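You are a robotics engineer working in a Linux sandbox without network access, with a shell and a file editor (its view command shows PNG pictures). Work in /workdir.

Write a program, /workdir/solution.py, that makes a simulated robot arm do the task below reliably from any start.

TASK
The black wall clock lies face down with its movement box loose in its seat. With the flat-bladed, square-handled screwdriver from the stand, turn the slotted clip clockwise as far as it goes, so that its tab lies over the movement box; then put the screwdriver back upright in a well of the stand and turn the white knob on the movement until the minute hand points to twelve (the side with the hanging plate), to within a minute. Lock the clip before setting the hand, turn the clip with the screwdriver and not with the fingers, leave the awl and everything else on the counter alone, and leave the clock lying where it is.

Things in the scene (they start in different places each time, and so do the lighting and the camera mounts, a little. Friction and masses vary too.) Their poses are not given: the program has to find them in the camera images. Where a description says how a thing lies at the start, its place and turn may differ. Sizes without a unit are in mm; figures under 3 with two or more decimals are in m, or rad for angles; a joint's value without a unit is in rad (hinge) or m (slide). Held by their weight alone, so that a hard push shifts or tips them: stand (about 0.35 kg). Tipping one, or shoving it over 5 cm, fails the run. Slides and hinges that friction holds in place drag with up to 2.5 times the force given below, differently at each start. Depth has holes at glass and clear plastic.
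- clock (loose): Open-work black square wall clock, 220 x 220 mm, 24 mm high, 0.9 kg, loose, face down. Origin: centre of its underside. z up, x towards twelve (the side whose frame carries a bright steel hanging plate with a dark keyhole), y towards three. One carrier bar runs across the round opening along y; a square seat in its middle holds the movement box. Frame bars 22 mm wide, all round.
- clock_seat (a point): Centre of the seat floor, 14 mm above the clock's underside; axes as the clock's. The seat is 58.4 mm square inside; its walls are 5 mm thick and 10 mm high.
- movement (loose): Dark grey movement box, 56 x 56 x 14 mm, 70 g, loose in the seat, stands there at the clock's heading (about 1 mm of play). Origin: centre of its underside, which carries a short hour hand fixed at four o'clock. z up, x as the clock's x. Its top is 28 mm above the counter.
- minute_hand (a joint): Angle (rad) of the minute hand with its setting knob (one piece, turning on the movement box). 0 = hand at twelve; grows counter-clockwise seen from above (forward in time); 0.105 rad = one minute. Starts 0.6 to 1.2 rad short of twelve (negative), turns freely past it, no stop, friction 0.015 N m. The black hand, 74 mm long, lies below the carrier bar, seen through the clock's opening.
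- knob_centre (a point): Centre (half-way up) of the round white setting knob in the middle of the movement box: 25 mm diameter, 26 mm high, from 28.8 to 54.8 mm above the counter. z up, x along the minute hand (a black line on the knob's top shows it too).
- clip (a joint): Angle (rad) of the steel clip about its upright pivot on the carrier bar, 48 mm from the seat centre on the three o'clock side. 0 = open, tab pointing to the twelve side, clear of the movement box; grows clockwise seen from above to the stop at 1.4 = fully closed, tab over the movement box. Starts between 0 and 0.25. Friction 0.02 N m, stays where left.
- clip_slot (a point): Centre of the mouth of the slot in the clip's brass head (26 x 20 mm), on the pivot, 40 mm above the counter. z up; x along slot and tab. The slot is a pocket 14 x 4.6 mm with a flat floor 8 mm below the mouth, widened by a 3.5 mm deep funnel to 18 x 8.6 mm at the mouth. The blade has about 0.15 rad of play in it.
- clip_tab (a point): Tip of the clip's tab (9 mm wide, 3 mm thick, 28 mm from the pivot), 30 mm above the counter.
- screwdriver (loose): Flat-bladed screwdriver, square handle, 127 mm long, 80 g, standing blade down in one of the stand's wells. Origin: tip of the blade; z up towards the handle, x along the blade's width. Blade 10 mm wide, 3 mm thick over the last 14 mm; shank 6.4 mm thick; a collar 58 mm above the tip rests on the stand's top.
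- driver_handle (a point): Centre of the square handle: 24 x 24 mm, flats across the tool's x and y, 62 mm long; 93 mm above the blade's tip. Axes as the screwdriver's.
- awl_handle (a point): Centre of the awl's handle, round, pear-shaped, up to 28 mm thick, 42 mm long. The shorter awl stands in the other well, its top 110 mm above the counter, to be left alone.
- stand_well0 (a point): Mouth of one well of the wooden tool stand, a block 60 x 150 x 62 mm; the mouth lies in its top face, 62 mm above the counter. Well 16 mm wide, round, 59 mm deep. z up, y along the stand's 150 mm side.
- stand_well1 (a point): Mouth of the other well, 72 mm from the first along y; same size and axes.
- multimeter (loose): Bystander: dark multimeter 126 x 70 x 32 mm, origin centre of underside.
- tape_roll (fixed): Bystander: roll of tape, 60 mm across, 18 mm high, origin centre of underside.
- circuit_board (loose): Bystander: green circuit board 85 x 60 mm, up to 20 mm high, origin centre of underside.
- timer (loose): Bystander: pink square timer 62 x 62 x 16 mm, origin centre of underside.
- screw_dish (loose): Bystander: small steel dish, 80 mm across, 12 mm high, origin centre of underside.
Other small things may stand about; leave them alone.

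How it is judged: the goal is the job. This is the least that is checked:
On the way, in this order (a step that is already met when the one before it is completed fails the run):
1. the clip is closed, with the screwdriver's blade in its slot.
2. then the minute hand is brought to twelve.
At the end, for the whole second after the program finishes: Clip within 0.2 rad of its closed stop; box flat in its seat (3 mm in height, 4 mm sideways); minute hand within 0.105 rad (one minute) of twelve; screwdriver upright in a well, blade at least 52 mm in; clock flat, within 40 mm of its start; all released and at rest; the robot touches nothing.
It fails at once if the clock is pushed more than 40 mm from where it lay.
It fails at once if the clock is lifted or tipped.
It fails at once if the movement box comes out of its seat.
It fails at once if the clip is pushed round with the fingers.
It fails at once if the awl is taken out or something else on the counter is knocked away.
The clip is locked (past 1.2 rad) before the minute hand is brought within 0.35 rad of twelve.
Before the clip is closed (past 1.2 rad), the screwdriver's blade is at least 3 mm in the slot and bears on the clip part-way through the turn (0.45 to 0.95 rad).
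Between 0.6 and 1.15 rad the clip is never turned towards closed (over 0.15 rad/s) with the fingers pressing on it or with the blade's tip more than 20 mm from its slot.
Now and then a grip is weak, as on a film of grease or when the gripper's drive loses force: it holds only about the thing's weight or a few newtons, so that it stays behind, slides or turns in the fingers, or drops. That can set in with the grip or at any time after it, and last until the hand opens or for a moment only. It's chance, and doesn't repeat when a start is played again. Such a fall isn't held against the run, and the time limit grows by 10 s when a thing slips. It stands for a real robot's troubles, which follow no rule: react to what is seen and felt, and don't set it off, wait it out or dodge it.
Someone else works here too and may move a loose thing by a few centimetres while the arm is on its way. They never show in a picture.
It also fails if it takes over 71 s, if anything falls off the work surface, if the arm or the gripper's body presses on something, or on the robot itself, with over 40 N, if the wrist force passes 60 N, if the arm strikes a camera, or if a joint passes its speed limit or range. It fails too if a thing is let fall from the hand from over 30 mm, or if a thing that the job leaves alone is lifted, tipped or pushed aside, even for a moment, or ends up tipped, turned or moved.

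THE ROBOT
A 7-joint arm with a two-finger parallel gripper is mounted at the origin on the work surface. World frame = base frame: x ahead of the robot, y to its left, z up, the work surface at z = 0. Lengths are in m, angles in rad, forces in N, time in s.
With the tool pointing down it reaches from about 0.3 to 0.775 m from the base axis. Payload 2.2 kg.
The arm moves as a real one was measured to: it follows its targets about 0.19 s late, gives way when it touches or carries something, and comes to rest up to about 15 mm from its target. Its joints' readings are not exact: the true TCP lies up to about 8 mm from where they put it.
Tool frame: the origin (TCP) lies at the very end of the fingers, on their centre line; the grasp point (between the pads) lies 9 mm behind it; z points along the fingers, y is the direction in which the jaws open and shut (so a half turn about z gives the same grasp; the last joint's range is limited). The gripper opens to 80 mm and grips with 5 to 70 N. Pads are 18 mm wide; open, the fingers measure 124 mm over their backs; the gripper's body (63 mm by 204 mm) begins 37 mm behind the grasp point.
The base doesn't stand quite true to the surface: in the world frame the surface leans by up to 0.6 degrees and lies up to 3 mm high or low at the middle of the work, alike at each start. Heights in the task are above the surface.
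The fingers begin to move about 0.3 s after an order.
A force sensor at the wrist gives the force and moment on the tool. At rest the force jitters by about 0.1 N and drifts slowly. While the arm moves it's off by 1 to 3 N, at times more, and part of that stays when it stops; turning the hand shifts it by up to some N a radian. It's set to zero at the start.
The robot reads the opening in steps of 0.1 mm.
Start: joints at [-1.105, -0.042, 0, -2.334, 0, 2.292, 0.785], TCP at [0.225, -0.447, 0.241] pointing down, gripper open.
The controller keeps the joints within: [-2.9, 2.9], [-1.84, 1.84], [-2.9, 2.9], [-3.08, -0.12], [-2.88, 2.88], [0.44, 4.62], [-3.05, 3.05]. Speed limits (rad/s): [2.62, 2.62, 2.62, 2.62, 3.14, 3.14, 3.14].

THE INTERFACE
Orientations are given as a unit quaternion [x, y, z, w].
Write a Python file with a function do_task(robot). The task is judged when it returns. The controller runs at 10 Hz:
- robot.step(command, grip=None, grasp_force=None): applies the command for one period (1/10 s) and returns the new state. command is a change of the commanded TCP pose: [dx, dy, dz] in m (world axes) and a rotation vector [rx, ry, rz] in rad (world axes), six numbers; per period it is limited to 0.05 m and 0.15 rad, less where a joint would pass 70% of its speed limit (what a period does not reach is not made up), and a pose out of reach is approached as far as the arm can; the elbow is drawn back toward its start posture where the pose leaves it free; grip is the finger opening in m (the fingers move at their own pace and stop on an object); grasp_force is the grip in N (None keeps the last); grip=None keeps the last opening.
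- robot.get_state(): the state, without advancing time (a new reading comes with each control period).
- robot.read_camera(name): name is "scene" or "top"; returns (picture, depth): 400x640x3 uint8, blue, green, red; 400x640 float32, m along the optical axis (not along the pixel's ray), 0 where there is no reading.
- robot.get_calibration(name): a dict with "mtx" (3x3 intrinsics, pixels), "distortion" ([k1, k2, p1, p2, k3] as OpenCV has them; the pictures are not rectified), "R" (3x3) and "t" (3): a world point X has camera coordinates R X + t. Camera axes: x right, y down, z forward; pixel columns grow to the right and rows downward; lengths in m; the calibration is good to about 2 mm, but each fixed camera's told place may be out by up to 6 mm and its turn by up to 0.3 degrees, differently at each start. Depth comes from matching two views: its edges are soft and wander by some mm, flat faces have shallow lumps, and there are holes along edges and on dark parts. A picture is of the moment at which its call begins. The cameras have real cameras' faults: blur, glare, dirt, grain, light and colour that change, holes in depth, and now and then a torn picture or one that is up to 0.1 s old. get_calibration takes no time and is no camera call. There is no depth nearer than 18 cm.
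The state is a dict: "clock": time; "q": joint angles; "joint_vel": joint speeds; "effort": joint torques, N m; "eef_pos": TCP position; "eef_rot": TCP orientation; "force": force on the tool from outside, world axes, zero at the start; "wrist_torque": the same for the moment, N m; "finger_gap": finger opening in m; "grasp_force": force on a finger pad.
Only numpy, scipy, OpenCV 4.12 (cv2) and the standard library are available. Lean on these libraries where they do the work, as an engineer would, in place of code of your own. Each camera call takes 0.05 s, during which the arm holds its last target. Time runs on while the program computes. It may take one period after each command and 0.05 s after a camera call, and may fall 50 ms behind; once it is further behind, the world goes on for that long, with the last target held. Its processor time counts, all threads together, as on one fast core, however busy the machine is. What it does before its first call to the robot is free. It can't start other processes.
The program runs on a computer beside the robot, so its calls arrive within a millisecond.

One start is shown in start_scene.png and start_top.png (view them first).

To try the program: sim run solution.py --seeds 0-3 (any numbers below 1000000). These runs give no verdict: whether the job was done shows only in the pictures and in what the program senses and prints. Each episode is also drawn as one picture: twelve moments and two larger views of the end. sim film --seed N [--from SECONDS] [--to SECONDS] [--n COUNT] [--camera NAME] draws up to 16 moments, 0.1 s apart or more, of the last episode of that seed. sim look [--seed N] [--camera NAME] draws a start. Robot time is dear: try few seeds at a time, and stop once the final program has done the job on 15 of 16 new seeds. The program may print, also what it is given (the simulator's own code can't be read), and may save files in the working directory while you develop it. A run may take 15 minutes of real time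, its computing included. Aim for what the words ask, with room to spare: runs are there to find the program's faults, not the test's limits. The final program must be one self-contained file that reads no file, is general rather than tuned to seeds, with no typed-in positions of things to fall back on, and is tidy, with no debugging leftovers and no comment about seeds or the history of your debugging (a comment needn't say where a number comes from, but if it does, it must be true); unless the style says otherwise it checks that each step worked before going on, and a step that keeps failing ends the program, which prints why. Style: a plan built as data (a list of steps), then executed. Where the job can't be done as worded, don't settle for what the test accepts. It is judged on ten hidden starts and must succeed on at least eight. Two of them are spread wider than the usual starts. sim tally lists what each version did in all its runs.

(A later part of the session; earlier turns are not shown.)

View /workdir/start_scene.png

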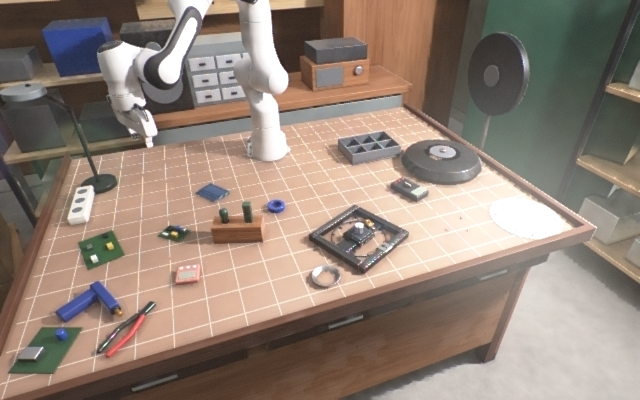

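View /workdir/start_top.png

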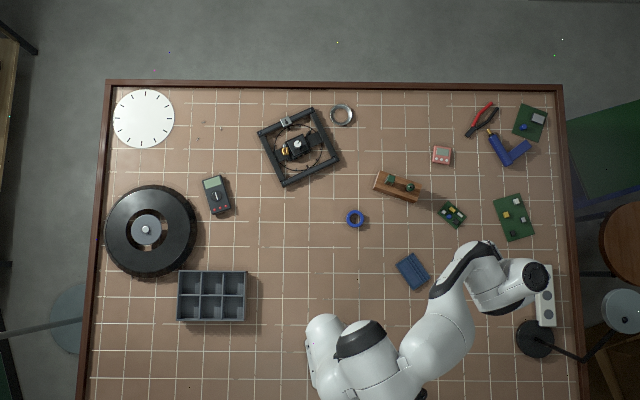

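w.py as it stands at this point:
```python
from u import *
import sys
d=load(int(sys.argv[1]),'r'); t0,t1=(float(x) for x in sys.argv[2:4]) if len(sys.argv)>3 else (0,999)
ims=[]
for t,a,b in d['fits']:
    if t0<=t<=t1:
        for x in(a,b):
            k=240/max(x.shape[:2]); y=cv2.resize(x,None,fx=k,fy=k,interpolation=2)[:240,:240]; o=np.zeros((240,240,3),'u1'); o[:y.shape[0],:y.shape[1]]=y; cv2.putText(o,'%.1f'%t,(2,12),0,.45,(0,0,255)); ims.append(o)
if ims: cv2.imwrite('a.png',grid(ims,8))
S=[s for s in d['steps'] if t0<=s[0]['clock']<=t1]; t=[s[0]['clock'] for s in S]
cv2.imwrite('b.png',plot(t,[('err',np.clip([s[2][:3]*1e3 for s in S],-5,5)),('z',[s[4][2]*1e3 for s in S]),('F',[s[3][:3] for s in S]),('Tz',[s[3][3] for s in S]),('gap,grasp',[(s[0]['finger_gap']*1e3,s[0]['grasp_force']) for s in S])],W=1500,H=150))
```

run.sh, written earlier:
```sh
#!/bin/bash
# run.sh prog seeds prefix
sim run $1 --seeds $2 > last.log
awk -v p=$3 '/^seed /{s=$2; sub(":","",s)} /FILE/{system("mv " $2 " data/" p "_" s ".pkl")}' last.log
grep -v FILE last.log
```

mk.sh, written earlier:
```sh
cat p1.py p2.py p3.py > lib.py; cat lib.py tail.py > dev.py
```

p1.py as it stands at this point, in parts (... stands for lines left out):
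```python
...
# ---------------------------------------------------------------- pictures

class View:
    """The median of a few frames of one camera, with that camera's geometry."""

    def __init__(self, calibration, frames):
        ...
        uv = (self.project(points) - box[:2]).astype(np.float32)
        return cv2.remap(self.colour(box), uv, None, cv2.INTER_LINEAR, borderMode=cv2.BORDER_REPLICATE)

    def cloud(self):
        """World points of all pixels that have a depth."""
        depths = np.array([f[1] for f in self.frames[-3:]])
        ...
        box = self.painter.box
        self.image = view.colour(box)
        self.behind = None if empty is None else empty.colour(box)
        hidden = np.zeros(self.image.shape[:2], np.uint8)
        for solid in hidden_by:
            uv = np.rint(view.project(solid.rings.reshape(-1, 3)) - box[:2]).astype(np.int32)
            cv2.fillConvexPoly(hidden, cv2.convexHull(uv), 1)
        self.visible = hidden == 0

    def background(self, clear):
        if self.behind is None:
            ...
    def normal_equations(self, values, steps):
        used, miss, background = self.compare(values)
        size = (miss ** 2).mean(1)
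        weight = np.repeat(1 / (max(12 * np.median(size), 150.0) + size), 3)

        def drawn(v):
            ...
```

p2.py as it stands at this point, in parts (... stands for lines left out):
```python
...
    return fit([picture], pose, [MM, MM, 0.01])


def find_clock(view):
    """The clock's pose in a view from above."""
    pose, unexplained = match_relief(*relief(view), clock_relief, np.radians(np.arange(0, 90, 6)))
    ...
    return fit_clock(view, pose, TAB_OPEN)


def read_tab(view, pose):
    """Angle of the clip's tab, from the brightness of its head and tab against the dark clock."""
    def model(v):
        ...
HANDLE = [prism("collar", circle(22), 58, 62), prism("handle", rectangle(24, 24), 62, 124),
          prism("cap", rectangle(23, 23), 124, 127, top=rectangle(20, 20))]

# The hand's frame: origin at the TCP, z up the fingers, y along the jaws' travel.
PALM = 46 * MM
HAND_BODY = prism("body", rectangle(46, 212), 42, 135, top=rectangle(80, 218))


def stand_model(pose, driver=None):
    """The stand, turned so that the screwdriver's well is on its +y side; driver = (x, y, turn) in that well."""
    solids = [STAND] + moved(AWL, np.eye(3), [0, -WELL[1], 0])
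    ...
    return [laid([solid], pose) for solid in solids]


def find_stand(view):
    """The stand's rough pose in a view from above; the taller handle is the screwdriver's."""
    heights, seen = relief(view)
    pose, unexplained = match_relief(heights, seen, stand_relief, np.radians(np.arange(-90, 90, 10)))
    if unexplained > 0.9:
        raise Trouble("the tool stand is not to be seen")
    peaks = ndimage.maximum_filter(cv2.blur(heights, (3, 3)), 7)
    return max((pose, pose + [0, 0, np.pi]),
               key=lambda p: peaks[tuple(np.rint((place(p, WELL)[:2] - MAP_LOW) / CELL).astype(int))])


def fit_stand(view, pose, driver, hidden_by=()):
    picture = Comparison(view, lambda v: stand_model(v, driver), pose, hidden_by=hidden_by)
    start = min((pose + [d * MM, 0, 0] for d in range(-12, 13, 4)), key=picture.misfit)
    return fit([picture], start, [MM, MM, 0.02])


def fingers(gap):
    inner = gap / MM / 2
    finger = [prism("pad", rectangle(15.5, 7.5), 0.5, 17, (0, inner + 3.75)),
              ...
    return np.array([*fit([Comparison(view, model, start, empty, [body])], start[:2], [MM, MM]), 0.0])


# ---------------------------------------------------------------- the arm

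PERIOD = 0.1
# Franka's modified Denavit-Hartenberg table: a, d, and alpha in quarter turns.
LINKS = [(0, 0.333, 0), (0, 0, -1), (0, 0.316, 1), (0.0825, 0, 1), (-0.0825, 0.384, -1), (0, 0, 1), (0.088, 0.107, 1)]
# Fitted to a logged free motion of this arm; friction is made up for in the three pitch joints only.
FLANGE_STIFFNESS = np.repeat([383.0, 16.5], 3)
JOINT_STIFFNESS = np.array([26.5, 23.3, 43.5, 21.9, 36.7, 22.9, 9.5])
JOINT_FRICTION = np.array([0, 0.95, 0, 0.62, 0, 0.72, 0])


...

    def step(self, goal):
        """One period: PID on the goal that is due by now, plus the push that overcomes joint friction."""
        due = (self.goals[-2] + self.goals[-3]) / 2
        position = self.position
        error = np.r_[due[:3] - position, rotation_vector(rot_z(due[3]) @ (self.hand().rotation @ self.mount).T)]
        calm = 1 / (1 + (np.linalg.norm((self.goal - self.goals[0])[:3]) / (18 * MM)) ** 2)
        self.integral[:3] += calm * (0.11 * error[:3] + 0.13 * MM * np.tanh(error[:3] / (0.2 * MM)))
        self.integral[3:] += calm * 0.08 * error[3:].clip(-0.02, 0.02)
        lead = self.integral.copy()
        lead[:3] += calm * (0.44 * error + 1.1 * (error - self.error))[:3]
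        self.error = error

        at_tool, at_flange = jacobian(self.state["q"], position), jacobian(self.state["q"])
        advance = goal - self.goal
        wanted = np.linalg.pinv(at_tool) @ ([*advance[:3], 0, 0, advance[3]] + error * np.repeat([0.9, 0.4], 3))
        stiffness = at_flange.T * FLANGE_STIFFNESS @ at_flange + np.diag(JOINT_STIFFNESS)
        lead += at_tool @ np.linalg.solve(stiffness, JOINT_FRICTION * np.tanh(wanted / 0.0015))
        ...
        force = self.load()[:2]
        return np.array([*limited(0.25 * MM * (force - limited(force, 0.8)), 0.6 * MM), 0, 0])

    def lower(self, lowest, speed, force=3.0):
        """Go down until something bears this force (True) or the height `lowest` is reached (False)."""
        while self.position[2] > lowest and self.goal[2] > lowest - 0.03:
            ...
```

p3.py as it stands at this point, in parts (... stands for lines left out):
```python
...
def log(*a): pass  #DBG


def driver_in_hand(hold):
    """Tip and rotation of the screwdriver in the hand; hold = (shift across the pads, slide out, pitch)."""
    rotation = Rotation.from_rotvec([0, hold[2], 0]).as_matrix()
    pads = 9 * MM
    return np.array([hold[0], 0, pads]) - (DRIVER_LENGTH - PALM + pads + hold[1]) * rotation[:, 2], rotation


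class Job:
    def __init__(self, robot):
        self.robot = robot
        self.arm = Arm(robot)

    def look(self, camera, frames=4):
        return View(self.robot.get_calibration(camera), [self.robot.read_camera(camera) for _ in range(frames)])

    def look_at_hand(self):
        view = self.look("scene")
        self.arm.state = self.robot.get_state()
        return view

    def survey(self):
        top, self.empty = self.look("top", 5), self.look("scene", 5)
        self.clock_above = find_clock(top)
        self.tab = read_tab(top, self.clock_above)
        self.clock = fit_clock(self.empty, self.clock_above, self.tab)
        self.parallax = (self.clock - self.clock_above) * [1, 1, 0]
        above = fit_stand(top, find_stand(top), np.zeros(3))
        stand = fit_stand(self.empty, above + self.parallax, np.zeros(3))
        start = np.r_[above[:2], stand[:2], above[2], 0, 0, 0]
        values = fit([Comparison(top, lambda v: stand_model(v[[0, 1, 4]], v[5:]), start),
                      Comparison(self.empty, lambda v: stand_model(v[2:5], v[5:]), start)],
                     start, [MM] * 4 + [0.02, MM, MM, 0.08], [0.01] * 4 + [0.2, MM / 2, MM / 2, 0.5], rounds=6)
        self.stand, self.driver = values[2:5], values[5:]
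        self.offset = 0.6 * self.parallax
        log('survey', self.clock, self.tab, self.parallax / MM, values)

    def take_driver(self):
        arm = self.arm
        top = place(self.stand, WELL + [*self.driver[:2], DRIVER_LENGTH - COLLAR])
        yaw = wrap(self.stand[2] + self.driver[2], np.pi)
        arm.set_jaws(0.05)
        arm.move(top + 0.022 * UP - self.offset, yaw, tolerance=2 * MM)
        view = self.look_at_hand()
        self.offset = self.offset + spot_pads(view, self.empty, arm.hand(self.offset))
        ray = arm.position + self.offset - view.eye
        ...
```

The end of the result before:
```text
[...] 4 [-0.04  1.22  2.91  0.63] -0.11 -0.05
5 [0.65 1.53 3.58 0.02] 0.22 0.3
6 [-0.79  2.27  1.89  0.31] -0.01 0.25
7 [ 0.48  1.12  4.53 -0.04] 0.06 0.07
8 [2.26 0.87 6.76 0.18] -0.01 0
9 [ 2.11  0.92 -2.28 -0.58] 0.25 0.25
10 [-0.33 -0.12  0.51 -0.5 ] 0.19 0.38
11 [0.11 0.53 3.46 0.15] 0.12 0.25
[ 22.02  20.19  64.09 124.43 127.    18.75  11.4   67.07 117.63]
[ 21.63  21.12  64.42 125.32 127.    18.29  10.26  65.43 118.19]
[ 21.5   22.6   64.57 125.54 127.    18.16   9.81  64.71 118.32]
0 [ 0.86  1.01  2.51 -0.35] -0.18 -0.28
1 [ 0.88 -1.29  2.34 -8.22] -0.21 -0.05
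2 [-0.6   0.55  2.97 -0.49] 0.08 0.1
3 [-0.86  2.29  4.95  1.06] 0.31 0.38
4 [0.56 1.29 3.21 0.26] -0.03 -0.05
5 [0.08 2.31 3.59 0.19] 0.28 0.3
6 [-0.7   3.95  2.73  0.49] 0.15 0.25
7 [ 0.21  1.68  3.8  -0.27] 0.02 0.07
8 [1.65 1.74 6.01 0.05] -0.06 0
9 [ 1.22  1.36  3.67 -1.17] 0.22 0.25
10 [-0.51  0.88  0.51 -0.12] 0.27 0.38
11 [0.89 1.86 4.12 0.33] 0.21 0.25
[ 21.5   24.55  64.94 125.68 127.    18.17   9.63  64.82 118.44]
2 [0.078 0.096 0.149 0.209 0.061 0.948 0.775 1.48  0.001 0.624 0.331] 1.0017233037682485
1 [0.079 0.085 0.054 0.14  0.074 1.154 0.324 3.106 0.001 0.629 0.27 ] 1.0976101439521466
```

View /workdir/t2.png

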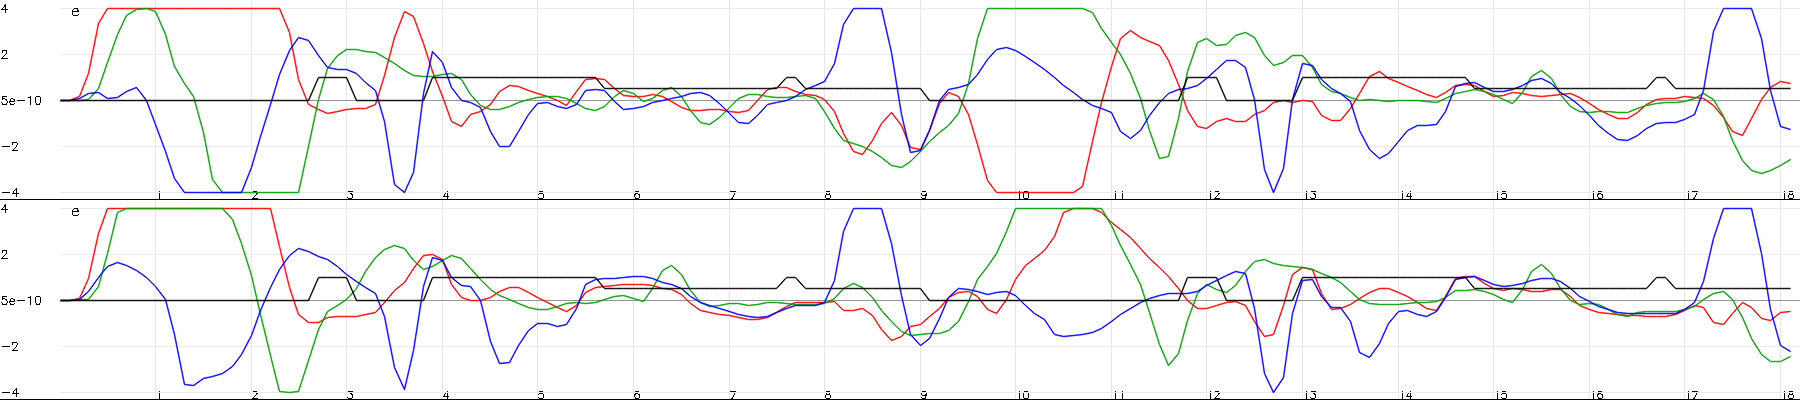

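```bash
cd /workdir; python3 - <<'E'
s=open('p1.py').read()
s=s.replace('''        hidden = np.zeros(self.image.shape[:2], np.uint8)
        for solid in hidden_by:
            uv = np.rint(view.project(solid.rings.reshape(-1, 3)) - box[:2]).astype(np.int32)
            cv2.fillConvexPoly(hidden, cv2.convexHull(uv), 1)
        self.visible = hidden == 0
''','''        self.visible = ~view.silhouette(hidden_by, box)
''').replace('''    def cloud(self):''','''    def silhouette(self, solids, box):
        """Which pixels of a box some solids cover."""
        mask = np.zeros((box[3] - box[1], box[2] - box[0]), np.uint8)
        for solid in solids:
            uv = np.rint(self.project(solid.rings.reshape(-1, 3)) - box[:2]).astype(np.int32)
            cv2.fillConvexPoly(mask, cv2.convexHull(uv), 1)
        return mask > 0

    def cloud(self):''').replace("weight = np.repeat(1 / (max(12 * np.median(size), 150.0) + size), 3)","weight = np.repeat(0.4 / (max(12 * np.median(size), 150.0) + size), 3)").replace("The median of a few frames","A few frames")
s+='''def has_moved(before, now, layers, hidden_by):
    """Whether the thing that filled this model in the view `before` is no longer there."""
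    box = before.window(Painter.corners(layers), 22)
    mask = ndimage.binary_dilation(before.silhouette(sum(layers, []), box), iterations=2)
    mask &= ~ndimage.binary_dilation(before.silhouette(hidden_by, box), iterations=3)
    greys = [np.log(view.colour(box).mean(2) + 10) for view in (before, now)]
    old, new = (grey - cv2.GaussianBlur(grey, (0, 0), 2.5) for grey in greys)
    inner = np.s_[20:-20, 20:-20]
    match = np.nan_to_num(cv2.matchTemplate(new, old[inner], cv2.TM_CCORR_NORMED, mask=mask[inner].astype(np.float32)))
    log('moved?', match[20, 20], match.max())  #DBG
    return match[20, 20] < max(0.5, match.max() - 0.02)


'''
open('p1.py','w').write(s)
s=open('p2.py').read()
s=s.replace("(self.goals[-2] + self.goals[-3]) / 2","0.3 * self.goals[-2] + 0.7 * self.goals[-3]").replace("0.11 * error[:3] + 0.13","0.1 * error[:3] + 0.14").replace("0.08 * error[3:]","0.06 * error[3:]").replace("0.44 * error + 1.1 *","0.1 * error + 0.6 *").replace("[0.9, 0.4], 3","[0.75, 0.33], 3")
s=s.replace("[383.0, 16.5]","[570.0, 23.4]").replace("[26.5, 23.3, 43.5, 21.9, 36.7, 22.9, 9.5]","[34.0, 41.0, 72.0, 33.0, 47.0, 35.0, 11.0]").replace("[0, 0.95, 0, 0.62, 0, 0.72, 0]","[0, 1.55, 0, 0.92, 0, 1.02, 0]").replace("a logged free motion","logged motions")
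a=s.index("SHAFT = ");b=s.index("# The hand's frame")
s=s[:a]+'''SHAFT = [[prism("blade", rectangle(9.5, 2.5), 0, 14)], [prism("shank", circle(5.8, 6), 14, 57)]]
# As the handle looks in the pictures, where its rounded edges make it slimmer than it is.
HANDLE = [[prism("collar", circle(21), 57, 62)],
          [prism("handle", rectangle(21.5, 21.5), 62, 123)]
          + [prism(f"inlay{i}", rectangle(0.1, 10), 65, 116, (10.8, 0)).moved(rot_z(i * np.pi / 2), 0) for i in range(4)],
          [prism("cap", rectangle(21.5, 21.5), 123, 124.5, top=rectangle(18, 18))]]
EMPTY_WELL = prism("well", circle(15), 62, 62.1, (0, 36))

'''+s[b:]
a=s.index("def stand_model");b=s.index("def find_stand")
s=s[:a]+'''def standing_driver(pose):
    return [moved(layer, rot_z(pose[2]), [pose[0], pose[1], WELL[2] - COLLAR]) for layer in HANDLE]


def stand_model(pose, with_driver):
    """The stand, turned so that the screwdriver's well is on its +y side."""
    layers = [laid([solid], pose) for solid in [STAND, EMPTY_WELL] + moved(AWL, np.eye(3), [0, -WELL[1], 0])]
    return layers + (standing_driver([*place(pose, WELL)[:2], pose[2]]) if with_driver else [])


'''+s[b:]
a=s.index("def fit_stand");b=s.index("def fingers")
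s=s[:a]+'''def fit_stand(view, pose, with_driver):
    picture = Comparison(view, lambda v: stand_model(v, with_driver), pose)
    for axis in (1, 0):
        pose = min((pose + d * MM * np.eye(3)[axis] for d in range(-12, 13, 4)), key=picture.misfit)
    return fit([picture], pose, [MM, MM, 0.02])


def fit_standing_driver(views, stands):
    """The screwdriver's pose in the last of two views, given the stand's pose in each; both tell its turn."""
    values = np.r_[place(stands[0], WELL)[:2], place(stands[1], WELL)[:2], stands[0][2]]
    pictures = [Comparison(views[0], lambda v: standing_driver(v[[0, 1, 4]]), values, margin=5),
                Comparison(views[1], lambda v: standing_driver(v[2:]), values, margin=5)]
    steps = [MM] * 4 + [0.08]
    places = fit(pictures, values, steps, rounds=4)[:4]
    turns = (np.r_[places, values[4] + turn] for turn in np.linspace(-0.7, 0.7, 11))
    return fit(pictures, min(turns, key=lambda v: np.prod([p.misfit(v) for p in pictures])), steps)[2:]


'''+s[b:]
s=s.replace('''# ---------------------------------------------------------------- the arm
''','''def driver_in_hand(hold):
    """Tip and rotation of the screwdriver in the hand; hold = (shift across the pads, slide outwards, pitch)."""
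    rotation = Rotation.from_rotvec([0, hold[2], 0]).as_matrix()
    return np.array([hold[0], 0, PADS]) - (DRIVER_LENGTH - PALM + PADS + hold[1]) * rotation[:, 2], rotation


def held_driver(hand, offset, hold):
    tip, mount = driver_in_hand(hold)
    layers = [moved(layer, mount, tip) for layer in SHAFT + HANDLE[:2]]
    layers[-1] += fingers(hand.gap)
    return [moved(layer, hand.rotation, hand.position + offset) for layer in layers]


def fit_held_driver(sightings, empty, offset, hold, touched):
    """Correct the arm's offset and the screwdriver's hold from sightings, each a (view, hand).

    Once the tip has touched something its height is known, and a slide moves the hand instead.
    """
    def offset_of(v):
        return np.array([v[0], v[1], offset[2] + touched * (v[3] - hold[1])])

    def picture(view, hand, values, margin):
        body = HAND_BODY.moved(hand.rotation, hand.position + offset_of(values))
        return Comparison(view, lambda v: held_driver(hand, offset_of(v), v[2:]), values, empty, [body], margin)

    steps = [MM, MM, MM, MM, 0.015]
    start = np.r_[offset[:2], hold]
    values = fit([picture(*s, start, 6) for s in sightings], start, steps, [4 * MM, 4 * MM, MM, MM / 2, 0.008])

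    latest = picture(*sightings[-1], start, 11)
    slipped = start
    for index, changes in ((3, np.arange(-4, 42, 4) * MM), (4, np.linspace(-0.4, 0.4, 17))):
        slipped = min((slipped + change * np.eye(5)[index] for change in changes), key=latest.misfit)
    if abs(slipped[3] - hold[1]) > 5 * MM or abs(slipped[4] - hold[2]) > 0.04:
        slipped = fit([latest], slipped, steps, [2 * MM, 2 * MM, 2 * MM, 5 * MM, 0.05])
        log('slipped?', slipped / MM, latest.misfit(slipped), latest.misfit(values))  #DBG
        if latest.misfit(slipped) < 0.9 * latest.misfit(values):
            values = slipped
    return offset_of(values), values[2:]


# ---------------------------------------------------------------- the arm
''').replace("PALM = 46 * MM","PADS, PALM = 9 * MM, 46 * MM")
a=s.index("    def lower(");b=s.index("    def twist")
s=s[:a]+'''    def lower(self, lowest, slow_from=np.inf, force=2.5):
        """Go down until something bears this force (True) or the height `lowest` is reached (False)."""
        met = False
        while not met and self.position[2] > lowest and self.goal[2] > lowest - 0.03:
            drop = np.clip(0.25 * (self.goal[2] - slow_from) + 1.6 * MM, 1.6 * MM, 7 * MM)
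            self.step(self.goal - [0, 0, drop, 0] + self.give_way())
            met = self.load()[2] > force
        self.goals = [np.array([*self.goal[:2], self.position[2], self.goal[3]])] * 4
        return met

'''+s[b:]
open('p2.py','w').write(s)
E
cat > p3.py <<'E'
# ---------------------------------------------------------------- the job

def log(*a): pass  #DBG


OPENING = 48 * MM
CARRY_HEIGHT = 0.14
CLEAR_HEIGHT = 0.18
KNOB_GRIP = np.array([0.0, 0.0, 37.0]) * MM
# The box turns a little in its seat along with the knob, so the hand is set just past the frame's twelve.
MINUTE_AIM = 0.015


class Dropped(Trouble):
    """The screwdriver is no longer in the hand."""


@dataclass
class Site:
    """The clock or the stand. The cameras and the arm disagree by millimetres, so each has its own figures."""
    above: np.ndarray  # pose according to the top camera
    pose: np.ndarray  # pose according to the scene camera
    offset: np.ndarray  # what the scene camera makes of a point here, minus what the arm makes of it
    empty: View  # the scene camera's view of it without the arm

    def for_arm(self, point):
        return place(self.pose, point) - self.offset


class Job:
    def __init__(self, robot):
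        self.robot = robot
        self.arm = Arm(robot)
        self.clock = self.stand = None
        self.tab, self.minute = TAB_OPEN, None
        self.driver = None  # pose of the screwdriver in its well, according to the scene camera
        self.hold = None  # how it sits in the hand, while it does
        self.blade_turn = 0.0
        self.sightings = []
        self.parked = True
        self.top = None

    # ------------------------------------------------------------ looking

    def look(self, camera, frames=4):
        view = View(self.robot.get_calibration(camera), [self.robot.read_camera(camera) for _ in range(frames)])
        self.arm.state = self.robot.get_state()
        return view

    def in_the_way(self, site):
        hand = self.arm.hand(site.offset)
        solids = moved([HAND_BODY] + fingers(hand.gap), hand.rotation, hand.position)
        return solids if self.hold is None else sum(held_driver(hand, 0.0, self.hold), solids)

    def locate_clock(self, top, scene):
        old = self.clock
        above = find_clock(top, self.tab)
        self.tab = read_tab(top, above)
        pose = fit_clock(scene, above + (old.pose - old.above if old else 0), self.tab)
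        self.clock = Site(above, pose, old.offset if old else 0.6 * (pose - above) * [1, 1, 0], scene)
        self.top = top
        log('clock', above[:2] / MM, above[2], (pose - above) / MM, self.tab)  #DBG

    def locate_stand(self, top, scene):
        known = self.stand or self.clock
        above = fit_stand(top, find_stand(top, self.stand and self.stand.above[2]), self.hold is None)
        pose = fit_stand(scene, above + (known.pose - known.above) * [1, 1, 0], self.hold is None)
        self.stand = Site(above, pose, known.offset, scene)
        if self.hold is None:
            self.driver = fit_standing_driver((top, scene), (above, pose))
            pose[:2] += self.driver[:2] - place(pose, WELL)[:2]
        log('stand', above[:2] / MM, above[2], (pose - above) / MM, self.driver[2] - above[2])  #DBG

    def sight_driver(self, site, view, touched=False):
        self.sightings.append((view, self.arm.hand()))
        site.offset, self.hold = fit_held_driver(self.sightings, site.empty, site.offset, self.hold, touched)
        self.arm.use_tool(*driver_in_hand(self.hold))
        log('sight', site.offset / MM, self.hold / MM)  #DBG

    def touched(self, site, height):
        """The tool rests at a known height: that settles the offset along the scene camera's line of sight."""
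        ray = self.arm.hand(site.offset).position - site.empty.eye
        site.offset = site.offset + ray / ray[2] * (height - self.arm.position[2] - site.offset[2])
        log('touched', site.offset / MM)  #DBG

    # ------------------------------------------------------------ moving

    def travel(self, position, yaw=None, tolerance=2 * MM):
        """Go up, across above the tools in the stand, and down."""
        start = self.arm.goal
        height = CLEAR_HEIGHT if self.hold is None else CARRY_HEIGHT
        via = [[*p[:2], max(p[2], height)] for p in (start, position)]
        if np.linalg.norm(position[:2] - start[:2]) < 0.02:
            via = [[*start[:2], max(start[2], position[2])]]
        self.arm.move(position, yaw, via, tolerance=tolerance)

    def wrist_yaw(self, yaw, position, preferred=0.0):
        """Of the two equal grasps at this yaw, the one nearer to `preferred` as seen from the arm's base."""
        middle = np.arctan2(position[1], position[0]) + preferred
        return middle + wrap(yaw - middle, np.pi)

    def step_aside(self, site):
        """Swing the arm out of both cameras' sight of a site, towards the other site, and look."""
        other = self.stand if site is self.clock else self.clock
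        here, there = (np.arctan2(s.pose[1], s.pose[0]) for s in (site, other))
        bearing = here + np.copysign(0.7, there - here)
        self.travel(rot_z(bearing) @ [0.5, 0, CLEAR_HEIGHT if self.hold is None else CARRY_HEIGHT], tolerance=None)
        self.arm.wait(0.2)
        return self.look("top", 5), self.look("scene")

    def check_grip(self):
        if self.arm.state["finger_gap"] < HANDLE_WIDTH - 6 * MM:
            raise Dropped("the screwdriver has slipped out of the fingers")

    def let_go(self):
        self.hold = self.arm.watch = None
        self.arm.use_tool(np.zeros(3), self.arm.mount)
        self.arm.work_jaws(OPENING)

    # ------------------------------------------------------------ the steps

    def survey(self):
        views = self.look("top", 5), self.look("scene", 5)
        self.locate_clock(*views)
        self.locate_stand(*views)

    def reach_driver(self):
        """Centre the open fingers on the handle by sight, and lower them until the palm feels its top."""
        arm, stand = self.arm, self.stand
        top = np.array([*self.driver[:2], WELL[2] - COLLAR + DRIVER_LENGTH])
        yaw = self.wrist_yaw(self.driver[2], top)
        sight = stand.empty.eye - top
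        askance = wrap(yaw - np.arctan2(sight[1], sight[0]), np.pi)
        arm.set_jaws(OPENING)
        self.travel(top + 24 * MM * UP - stand.offset, yaw - askance + np.clip(askance, -0.3, 0.3))
        view = self.look("scene")
        if has_moved(stand.empty, view, stand_model(stand.pose, True), self.in_the_way(stand)):
            self.locate_stand(*self.step_aside(stand))
            raise Trouble("the stand was moved")
        stand.offset = stand.offset + spot_pads(view, stand.empty, arm.hand(stand.offset))
        log('pads', stand.offset / MM)  #DBG
        arm.move(top + 12 * MM * UP - stand.offset, yaw, speed=0.06, tolerance=2 * MM)
        arm.tare()
        seated = top[2] - PALM - stand.offset[2]
        if not arm.lower(seated - 14 * MM, seated + 8 * MM) or arm.position[2] > seated + 14 * MM:
            self.locate_stand(*self.step_aside(stand))
            raise Trouble("the palm did not meet the top of the handle")
        self.touched(stand, top[2] - PALM)
        arm.move(arm.goal[:3] + 2 * MM * UP)
        arm.move(top + (2 * MM - PALM) * UP - stand.offset, speed=0.04, tolerance=MM)

    def grip_driver(self):
        """Close on the handle's flats; a handle caught askew shows as too wide a gap."""
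        arm, stand = self.arm, self.stand
        yaw = arm.goal[3]
        excess = arm.work_jaws(0.0, 40) - HANDLE_WIDTH
        skew = min(excess / (13 * MM), 0.5)
        for sense in (1, -1):
            log('gap', excess / MM, arm.load(), arm.state['grasp_force'])  #DBG
            if excess < 1.2 * MM:
                break
            arm.work_jaws(40 * MM)
            arm.move(arm.goal[:3], yaw + sense * skew)
            excess = arm.work_jaws(0.0, 40) - HANDLE_WIDTH
        if abs(excess) > 2 * MM:
            self.let_go()
            self.locate_stand(*self.step_aside(stand))
            raise Trouble("the fingers did not close on the handle's flats")
        self.hold = np.array([0, arm.position[2] + stand.offset[2] + PALM - (WELL[2] - COLLAR + DRIVER_LENGTH), 0])
        arm.use_tool(*driver_in_hand(self.hold))
        arm.watch = self.check_grip
        arm.move(arm.goal[:3] + 0.07 * UP, speed=0.12)
        self.clock.offset = stand.offset

    def feel_clip(self):
        """Rest the blade across the slot, where it cannot enter, to learn the height of the clip's head."""
        arm, clock = self.arm, self.clock
        mouth = clock.for_arm(SLOT_MOUTH)
        across = self.wrist_yaw(clock.above[2] - self.tab - self.blade_turn - np.pi / 2, mouth, -0.1)
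        self.travel(mouth + 40 * MM * UP, across)
        view = self.look("scene")
        if has_moved(clock.empty, view, clock_model(clock.pose, self.tab), self.in_the_way(clock)):
            self.locate_clock(*self.step_aside(clock))
            raise Trouble("the clock was moved")
        self.sightings = []
        self.sight_driver(clock, view)
        mouth = clock.for_arm(SLOT_MOUTH)
        arm.tare()
        arm.move([*mouth[:2], arm.goal[2]], speed=0.04)
        if not arm.lower(mouth[2] - 14 * MM, mouth[2] + 6 * MM):
            raise Trouble("the blade did not meet the clip's head")
        self.touched(clock, SLOT_MOUTH[2])
        arm.move(arm.goal[:3] + 10 * MM * UP, speed=0.05)
        arm.move(clock.for_arm(SLOT_MOUTH) + 10 * MM * UP, across + np.pi / 2, tolerance=2 * MM)
        self.sight_driver(clock, self.look("scene"), touched=True)

    def seat_blade(self):
        """Lower the blade into the slot, trying the neighbouring spots if it lands on the rim."""
        arm = self.arm
        mouth = self.clock.for_arm(SLOT_MOUTH)
        yaw = arm.yaw + wrap(self.clock.above[2] - self.tab - self.blade_turn - arm.yaw, np.pi)
        sight = (mouth - self.clock.empty.eye) * [1, 1, 0]
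        sight /= np.linalg.norm(sight)
        spots = [rot_z(yaw + self.blade_turn) @ [along * MM, across * MM, 0]
                 for along in (0, -5, 5) for across in (0, -3.5, 3.5, -7, 7)]
        for spot in sorted(spots, key=lambda s: s @ s - 0.8 * (s @ sight) ** 2)[:7]:
            arm.move(mouth + spot + 4 * MM * UP, yaw, speed=0.04, tolerance=0.8 * MM)
            arm.tare()
            arm.lower(mouth[2] - SLOT_DEPTH - 4 * MM, force=4.0)
            if MM < mouth[2] - arm.position[2] < SLOT_DEPTH - 1.5 * MM:
                log('wiggle', (arm.position - mouth) @ rot_z(yaw) / MM, arm.load())  #DBG
                for turn in (0.12, -0.12, 0.0):
                    arm.twist(yaw + turn, 0.8)
                    arm.lower(mouth[2] - SLOT_DEPTH - 4 * MM, force=6.0)
            depth = mouth[2] - arm.position[2]
            log('SLOT', (arm.position - mouth) @ rot_z(yaw) / MM, arm.load(), yaw)  #DBG
            if abs(depth - SLOT_DEPTH) < 2.5 * MM:
                return
            arm.move([*arm.goal[:2], max(mouth[2], arm.goal[2]) + 4 * MM], speed=0.05)
            if depth < -5 * MM:
                self.blade_turn = np.pi / 2 - self.blade_turn
                raise Trouble("the blade lies the other way in the hand")
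        raise Trouble("the blade did not find the slot")

    def turn_clip(self):
        """Turn clockwise until the stop is felt, free the blade and draw it out."""
        arm = self.arm
        closed = arm.goal[3] + self.tab - TAB_CLOSED
        arm.halt()
        arm.move(arm.goal[:3] + MM * UP)
        stopped = arm.twist(closed, 0.8, 0.25) or arm.twist(closed - BLADE_PLAY - 0.25, 0.16, 0.15)
        log('STOP', stopped, arm.yaw - closed, arm.load(), (arm.position - self.clock.for_arm(SLOT_MOUTH)) @ rot_z(closed) / MM)  #DBG
        self.tab = TAB_CLOSED
        arm.twist(arm.yaw + 0.13, 0.7)
        arm.wait(0.2)
        arm.move(arm.goal[:3] + 25 * MM * UP, speed=0.06)

    def check_clip(self):
        top, scene = self.step_aside(self.clock)
        self.locate_clock(top, scene)
        if self.tab < TAB_CLOSED - 0.15:
            raise Trouble("the clip is not closed")

    def return_driver(self):
        arm, stand = self.arm, self.stand
        before, (stand.empty, _) = stand.empty, self.sightings[-1]
        mouth = stand.for_arm(WELL)
        self.travel(mouth + 25 * MM * UP, self.wrist_yaw(stand.above[2], mouth))
        view = self.look("scene")
        gone = sum(standing_driver(self.driver), [])
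        if has_moved(before, view, stand_model(stand.pose, False), self.in_the_way(stand) + gone):
            self.locate_stand(*self.step_aside(stand))
            self.sightings = [(self.stand.empty, None)]
            raise Trouble("the stand was moved")
        self.sightings = []
        self.sight_driver(stand, view)
        self.sightings = [(self.stand.empty, None)]
        mouth = stand.for_arm(WELL)
        for spot in np.array([[0, 0, 0], [4, 0, 0], [-4, 0, 0], [0, 5, 0], [0, -5, 0], [8, 0, 0], [-8, 0, 0]]) * MM:
            arm.move(mouth + spot + 6 * MM * UP, speed=0.05, tolerance=MM)
            arm.tare()
            if not arm.lower(mouth[2] - 5 * MM):
                arm.lower(mouth[2] - COLLAR - 8 * MM, mouth[2] - COLLAR + 4 * MM)
            log('WELL', (arm.position - mouth) / MM, arm.load())  #DBG
            if mouth[2] - arm.position[2] > COLLAR - 8 * MM:
                self.let_go()
                arm.move(arm.goal[:3] + 0.055 * UP, speed=0.15)
                return
            arm.move([*arm.goal[:2], mouth[2] + 6 * MM], speed=0.06)
        raise Trouble("the blade did not find the well")

    def turn_knob(self):
        arm, clock = self.arm, self.clock
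        self.minute = read_minute(self.top, clock.above, self.tab)
        turn = MINUTE_AIM - self.minute
        knob = clock.for_arm(KNOB_GRIP)
        self.travel(knob + 40 * MM * UP, self.wrist_yaw(clock.above[2] + np.pi / 2, knob, 0.3) - turn / 2)
        view = self.look("scene")
        if has_moved(clock.empty, view, clock_model(clock.pose, self.tab), self.in_the_way(clock)):
            self.locate_clock(*self.step_aside(clock))
            raise Trouble("the clock was moved")
        arm.tare()
        if arm.lower(knob[2] + 2 * MM, knob[2] + 2 * MM):
            self.locate_clock(*self.step_aside(clock))
            raise Trouble("the fingers met something on the way down to the knob")
        gap = arm.work_jaws(0.0, 20)
        log('knob', self.minute, gap, arm.load(), (arm.position - knob) / MM)  #DBG
        arm.halt()
        arm.twist(arm.yaw + turn, 0.8)
        arm.wait(0.3)
        arm.work_jaws(OPENING)
        log('turned', arm.goal[3] - arm.yaw, arm.load(), (arm.position - knob) / MM)  #DBG
        arm.move(arm.goal[:3] + 25 * MM * UP, speed=0.12)

    def check_hand(self):
        self.locate_clock(*self.step_aside(self.clock))
        self.minute = read_minute(self.top, self.clock.above, self.tab)
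        log('MINUTE', self.minute)  #DBG
        if abs(self.minute - MINUTE_AIM) > 0.045:
            raise Trouble(f"the minute hand is {self.minute:+.2f} rad from twelve")


@dataclass
class Step:
    name: str
    action: object
    resume_at: str = ""
    tries: int = 3


PLAN = [
    Step("survey the counter", Job.survey),
    Step("reach for the screwdriver", Job.reach_driver),
    Step("grip the screwdriver", Job.grip_driver, "reach for the screwdriver"),
    Step("feel for the clip", Job.feel_clip),
    Step("seat the blade", Job.seat_blade, "feel for the clip"),
    Step("turn the clip", Job.turn_clip, "feel for the clip"),
    Step("check the clip", Job.check_clip, "feel for the clip"),
    Step("put the screwdriver back", Job.return_driver),
    Step("turn the knob", Job.turn_knob),
    Step("check the hand", Job.check_hand, "turn the knob"),
]


def do_task(robot):
    job = Job(robot)
    names = [step.name for step in PLAN]
    failures = dict.fromkeys(names, 0)
    index = 0
    while index < len(PLAN):
        step = PLAN[index]
        try:
            step.action(job)
            index += 1
        except Dropped:
            job.arm.wait(1); job.look('scene'); raise
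        except Trouble as trouble:
            failures[step.name] += 1
            print(f"{step.name}: {trouble}")
            if failures[step.name] == step.tries:
                return
            index = names.index(step.resume_at or step.name)
E
python3 - <<'E'
s=open('/workdir/p2.py').read()
a=s.index("def find_clock");b=s.index("def read_tab")
s=s[:a]+s[a:b].replace("TAB_OPEN","tab").replace("find_clock(view)","find_clock(view, tab)")+s[b:]
s=s.replace('''def find_stand(view):
    """The stand's rough pose in a view from above; the taller handle is the screwdriver's."""''','''def find_stand(view, heading=None):
    """The stand's rough pose in a view from above; its ends are told by an earlier heading or the taller handle."""''').replace('''    peaks = ndimage''','''    if heading is not None:
        return np.array([*pose[:2], heading + wrap(pose[2] - heading, np.pi)])
    peaks = ndimage''')
open('/workdir/p2.py','w').write(s)
E
sh mk.sh; ./run.sh dev.py 0-3 r; python3 w.py 3
```

View /workdir/b.png

```text
seed 0: ran (45.95 s, 1.25 s of it while the program computed)
  peaks (forces smoothed over 0.04 s; joint_speed as a share of its limit): {'wrist_N': 7.09, 'joint_speed': 0.39}
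  printed:
      1.0 clock [466.762  81.668] 3.66 [3.307 1.932 7.953] 0.31
      1.3 stand [ 622.513 -255.358] -0.355 [-10.168   0.686  -1.727] -0.186
      4.0 moved? 0.915 0.915
      4.0 pads [-10.95    8.894   0.   ]
      6.7 touched [-8.582  8.726  2.073]
      8.3 gap -0.24 [0.322 0.531 0.333 0.013] 39.839
     11.6 moved? 0.964 0.964
     11.7 slipped? [ -9.385   7.79    0.107  -5.431 -45.416] 5.293 6.985
     11.7 sight [-9.385  7.79   2.073] [  0.107  -5.431 -45.416]
     13.2 touched [-13.986   9.329  -1.241]
     15.8 slipped? [-12.538   7.939  -1.09   -1.212  -2.97 ] 5.354 5.824
     15.8 sight [-14.173   8.379  -0.687] [ -0.756  -4.877 -41.376]
     18.1 SLOT [  1.397  -0.079 -13.755] [0.859 0.722 0.476 0.003] 0.209
     20.7 SLOT [-3.44   3.651  2.534] [-1.228  0.307  5.732 -0.002] 0.209
     23.0 SLOT [  4.82   -3.427 -12.276] [-0.507 -0.41   0.203  0.001] 0.209
     25.5 SLOT [ 1.24  -3.491 -0.869] [-0.602  0.061  5.366  0.002] 0.209
     26.9 SLOT [ 0.263  3.511 -0.439] [-0.888  0.077  4.376  0.012] 0.209
     28.8 SLOT [-5.093  0.069  3.129] [-0.809 -0.184  4.235  0.013] 0.209
     31.7 SLOT [  4.295   0.645 -12.522] [0.049 0.012 0.17  0.002] 0.209
    seat the blade: the blade did not find the slot
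     34.3 moved? 0.944 0.944
     34.3 sight [-14.138   9.719  -0.687] [ -0.281  -4.6   -43.679]
    feel for the clip: the blade did not meet the clip's head
     38.4 moved? 0.946 0.946
     38.5 sight [-15.439   9.625  -0.687] [ -0.478  -4.432 -39.054]
    feel for the clip: the blade did not meet the clip's head
     42.3 moved? 0.94 0.94
     42.4 sight [-15.127   9.534  -0.687] [ -0.494  -4.473 -39.027]
    feel for the clip: the blade did not meet the clip's head
seed 1: stopped at 81.00 s: out of time (81.0 s, 2.25 s of it while the program computed)
  peaks (forces smoothed over 0.04 s; joint_speed as a share of its limit): {'wrist_N': 6.4, 'joint_speed': 0.39}
  printed:
    Traceback (most recent call last):
      File "/workdir/dev.py", line 1083, in do_task
        try: _do(Proxy(robot))
             ~~~^^^^^^^^^^^^^^
      File "/workdir/dev.py", line 1051, in do_task
        step.action(job)
        ~~~~~~~~~~~^^^^^
      File "/workdir/dev.py", line 985, in return_driver
        arm.move(arm.goal[:3] + 0.055 * UP, speed=0.15)
        ~~~~~~~~^^^^^^^^^^^^^^^^^^^^^^^^^^^^^^^^^^^^^^^
      File "/workdir/dev.py", line 676, in move
        self.step(goal)
        ~~~~~~~~~^^^^^^
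      File "/workdir/dev.py", line 1071, in _step
        def _step(s,g): _A[0]=s; return _st(s,g)
                                        ~~~^^^^^
      File "/workdir/dev.py", line 644, in step
        self.state = self.robot.step(np.r_[shift, turn], **self.jaws)
                     ~~~~~~~~~~~~~~~^^^^^^^^^^^^^^^^^^^^^^^^^^^^^^^^^
      File "/workdir/dev.py", line 1078, in step
        o=s.r.step(*a,**k); A=_A[0]; REC['steps'].append((o,A.goal,A.error,A.load(),A.position)); REC['calls'].append(('s',o)); return o
    Over: ended
    
    During handling of the above exception, another exception occurred:
    
    Traceback (most recent call last):
      File "/workdir/dev.py", line 1086, in do_task
    OSError: [Errno 27] File too large
      0.9 clock [640.502 264.845] 2.812 [  3.209  -1.108 -80.032] 0.376
      1.2 stand [ 591.644 -152.074] 3.163 [ 15.359 -14.144  14.196] -0.022
      3.9 moved? 0.984 0.984
      3.9 pads [8.493 5.979 0.   ]
      6.6 touched [11.476  5.633  2.42 ]
      8.2 gap -0.24 [ 0.21  -0.037  0.211 -0.007] 39.958
     11.8 moved? 0.983 0.983
     11.9 slipped? [10.578  4.837 -1.249  2.433 61.011] 2.598 2.935
     11.9 sight [10.578  4.837  2.42 ] [-1.249  2.433 61.011]
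     14.0 touched [16.986  0.844  7.45 ]
     16.7 slipped? [  16.905   -0.047   -1.316   39.614 -359.571] 7.819 7.788
     16.7 sight [13.422 -1.44   7.427] [ 1.36   2.41  48.835]
     19.3 SLOT [  0.403   0.624 -12.21 ] [ 0.047 -0.546 -0.027  0.02 ] 2.435
     21.5 SLOT [-4.7    0.268  0.078] [-0.849  0.055  4.492  0.01 ] 2.435
     24.1 SLOT [  5.01    0.154 -12.138] [-0.206  0.013 -0.356  0.021] 2.435
     27.2 SLOT [-0.102 -3.663 -7.835] [-0.465 -0.51   4.368  0.012] 2.435
     31.4 STOP False -0.376 [-1.645  0.728  0.508  0.086] [ 3.762  0.949 -6.853]
     35.3 clock [640.506 264.83 ] 2.811 [  9.702 -12.201  -4.222] 0.374
    check the clip: the clip is not closed
     37.8 moved? 0.989 0.989
     37.8 sight [10.84  -0.859  7.427] [ 1.983  2.479 40.695]
     39.2 touched [4.613 2.945 2.563]
     41.8 slipped? [  4.001   1.756   3.639   0.801 372.257] 5.306 5.285
     41.8 sight [4.502 1.032 2.113] [ 3.233  2.029 33.773]
     43.5 SLOT [-0.714 -1.152  2.561] [-0.69  -0.024  4.025  0.007] 2.437
     45.4 wiggle [-5.477 -0.165 -4.379] [-0.841 -0.813  6.311  0.03 ]
     47.4 SLOT [-5.389 -0.379 -4.345] [ 0.055 -0.427  6.094  0.005] 2.437
     49.8 SLOT [6.476 0.846 2.798] [-0.85  -0.043  4.206  0.008] 2.437
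     51.5 SLOT [-0.525 -3.082  2.655] [-0.648 -0.749  4.925  0.004] 2.437
     53.6 SLOT [-0.513  3.173  3.198] [-0.893 -0.43   4.087  0.012] 2.437
     55.6 SLOT [-4.93  -3.519  3.097] [-1.32  -0.175  5.336  0.011] 2.437
     58.1 SLOT [4.252 3.306 3.044] [-1.116 -0.613  4.942  0.011] 2.437
    seat the blade: the blade did not find the slot
     60.4 moved? 0.935 0.935
     60.5 sight [2.929 0.52  2.113] [ 3.505  2.005 32.582]
     61.9 touched [-1.377  3.143 -1.255]
     64.3 sight [ 0.335  3.382 -1.714] [ 2.335  1.546 34.504]
     66.8 SLOT [-0.568 -0.196 -7.721] [-1.102 -0.864  4.083  0.019] 2.437
     71.0 STOP False -0.374 [-0.025 -0.571  0.018  0.118] [-0.223 -0.443 -6.722]
     74.8 clock [639.611 265.513] 2.805 [  9.247 -13.89    2.284] 1.615
     76.8 moved? 0.977 0.977
     77.0 slipped? [12.918  4.356  2.868  0.635  4.79 ] 6.12 6.13
     77.0 sight [12.931  4.437  2.42 ] [ 2.312  1.369 33.484]
     80.2 WELL [ -0.863   0.248 -54.966] [-0.954  0.666  6.169 -0.   ]
seed 2: stopped at 44.53 s: the program stopped with an error, or used up its computing time (44.53 s, 1.93 s of it while the program computed)
  peaks (forces smoothed over 0.04 s; joint_speed as a share of its limit): {'wrist_N': 4.74, 'joint_speed': 0.49}
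  printed:
    Traceback (most recent call last):
      File "/workdir/dev.py", line 1086, in do_task
    OSError: [Errno 27] File too large
      1.0 clock [634.841  94.572] 2.579 [-6.172  0.807  6.659] 0.321
      1.3 stand [ 592.787 -215.785] -0.243 [-1.621  2.753  0.161] 0.083
      4.0 moved? 0.992 0.992
      4.0 pads [ 3.574 10.67   0.   ]
      6.9 touched [ 6.519 10.349  2.403]
      8.5 gap -0.24 [-0.235 -0.045  0.138  0.007] 39.983
     11.7 moved? 0.993 0.993
     11.8 slipped? [  5.449   7.999  -0.432  -3.534 -16.435] 4.328 6.342
     11.8 sight [5.449 7.999 2.403] [ -0.432  -3.534 -16.435]
     13.3 touched [-1.07  10.445 -2.647]
     15.8 sight [-3.542 10.004 -2.62 ] [  0.55   -3.506 -17.153]
     18.1 SLOT [ 1.119  0.067 -7.058] [-1.779  0.25   6.34  -0.001] 2.259
     22.4 STOP False -0.37 [ 0.705 -1.079  1.019  0.028] [-0.423  2.968 -5.962]
     26.2 clock [634.438  95.051] 2.572 [-6.247  0.794  7.069] 1.572
     28.3 moved? 0.955 0.955
     28.3 sight [7.768 9.895 2.403] [  1.276  -3.217 -20.283]
     30.4 WELL [ 0.826 -0.233  4.457] [-0.242  0.384  2.791  0.009]
     33.4 WELL [  3.4     0.159 -52.856] [-0.882  0.374  2.98   0.011]
     37.3 moved? 0.974 0.974
     39.1 knob -0.703 0.025 [-0.27   0.428  1.027  0.005] [0.798 1.336 0.942]
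     41.1 turned -0.007 [ 0.071 -0.072 -0.042  0.01 ] [ 1.161 -0.603  0.814]
     44.4 clock [635.993  93.899] 2.576 [-6.6    1.009  5.661] 1.552
     44.5 MINUTE 0.006
seed 3: stopped at 64.33 s: the program stopped with an error, or used up its computing time (64.33 s, 3.52 s of it while the program computed)
  peaks (forces smoothed over 0.04 s; joint_speed as a share of its limit): {'wrist_N': 5.87, 'joint_speed': 0.42}
  printed:
    Traceback (most recent call last):
      File "/workdir/dev.py", line 1086, in do_task
    OSError: [Errno 27] File too large
      1.0 clock [485.784 200.676] 5.12 [ 3.121  2.115 20.656] 0.352
      1.2 stand [ 559.537 -321.994] 3.153 [ 8.693  6.458 -5.982] 0.392
      3.6 moved? 0.986 0.986
      3.6 pads [6.311 6.589 0.   ]
      6.3 touched [9.853 6.829 2.8  ]
      8.0 gap -0.24 [ 0.095  0.157  0.085 -0.006] 39.936
     12.0 moved? 0.982 0.982
     12.2 slipped? [  9.667   3.97   -0.708   2.133 336.234] 11.479 8.764
     12.2 sight [5.278 0.89  2.8  ] [-0.655  1.576  1.15 ]
     13.8 touched [4.091 1.533 1.948]
     16.3 slipped? [ 1.439  1.334  0.643 -0.908 27.601] 6.623 6.681
     16.3 sight [0.618 1.504 1.318] [-0.217  0.946  5.033]
     18.7 SLOT [ 0.063 -1.577 -7.253] [-0.594 -0.448  5.972  0.012] 1.626
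     23.0 STOP False -0.37 [ 0.248  1.159 -2.077  0.075] [ 2.638 -0.984 -6.222]
     26.9 clock [485.85  200.763] 5.12 [ 3.053  1.847 19.031] 1.629
     29.4 moved? 0.985 0.985
     29.6 slipped? [11.674  6.854 -1.431 -0.125  4.597] 8.79 8.8
     29.6 sight [11.499  6.848  2.8  ] [-1.595  0.564  6.406]
     32.6 WELL [ -0.198  -0.159 -56.771] [-2.553  2.631 11.098  0.005]
     37.5 moved? 0.968 0.968
     39.1 knob -0.673 0.025 [-0.52  -0.152  2.637  0.019] [0.928 0.567 1.821]
     41.1 turned -0.001 [-0.239 -0.032 -0.078  0.026] [ 1.554 -0.799  1.803]
     44.3 clock [485.849 200.815] 5.12 [ 3.046  1.864 17.953] 1.637
     44.5 MINUTE -0.105
    check the hand: the minute hand is -0.11 rad from twelve
     47.4 moved? 0.961 0.961
     49.0 knob -0.105 0.025 [-0.198  0.423  1.099 -0.007] [0.878 0.473 2.196]
     50.3 turned 0.009 [-0.239  0.176 -0.067 -0.003] [0.888 0.532 2.208]
     53.5 clock [485.808 200.678] 5.12 [ 3.048  1.827 19.864] 1.654
     53.7 MINUTE -1.3
    check the hand: the minute hand is -1.30 rad from twelve
     56.4 moved? 0.965 0.965
     58.1 knob -1.3 0.025 [-0.139  0.026  0.872 -0.012] [0.998 0.327 1.397]
     60.9 turned -0.009 [-0.026  0.215  0.052  0.004] [1.051 0.586 0.432]
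     64.2 clock [485.81 200.6 ] 5.121 [ 3.043  1.99  18.454] 1.645
     64.3 MINUTE -1.167
    check the hand: the minute hand is -1.17 rad from twelve
seed 0 drawn, picture: /workdir/pics/film_21_0.png
seed 1 drawn, picture: /workdir/pics/film_21_1.png
seed 2 drawn, picture: /workdir/pics/film_21_2.png
seed 3 drawn, picture: /workdir/pics/film_21_3.png
4 run
sh: -c: line 1: syntax error near unexpected token `('
sh: -c: line 1: `mv pickle.dump(REC,open(f,'wb')); data/r_1.pkl'
sh: -c: line 1: syntax error near unexpected token `('
sh: -c: line 1: `mv pickle.dump(REC,open(f,'wb')); data/r_2.pkl'
sh: -c: line 1: syntax error near unexpected token `('
sh: -c: line 1: `mv pickle.dump(REC,open(f,'wb')); data/r_3.pkl'
```

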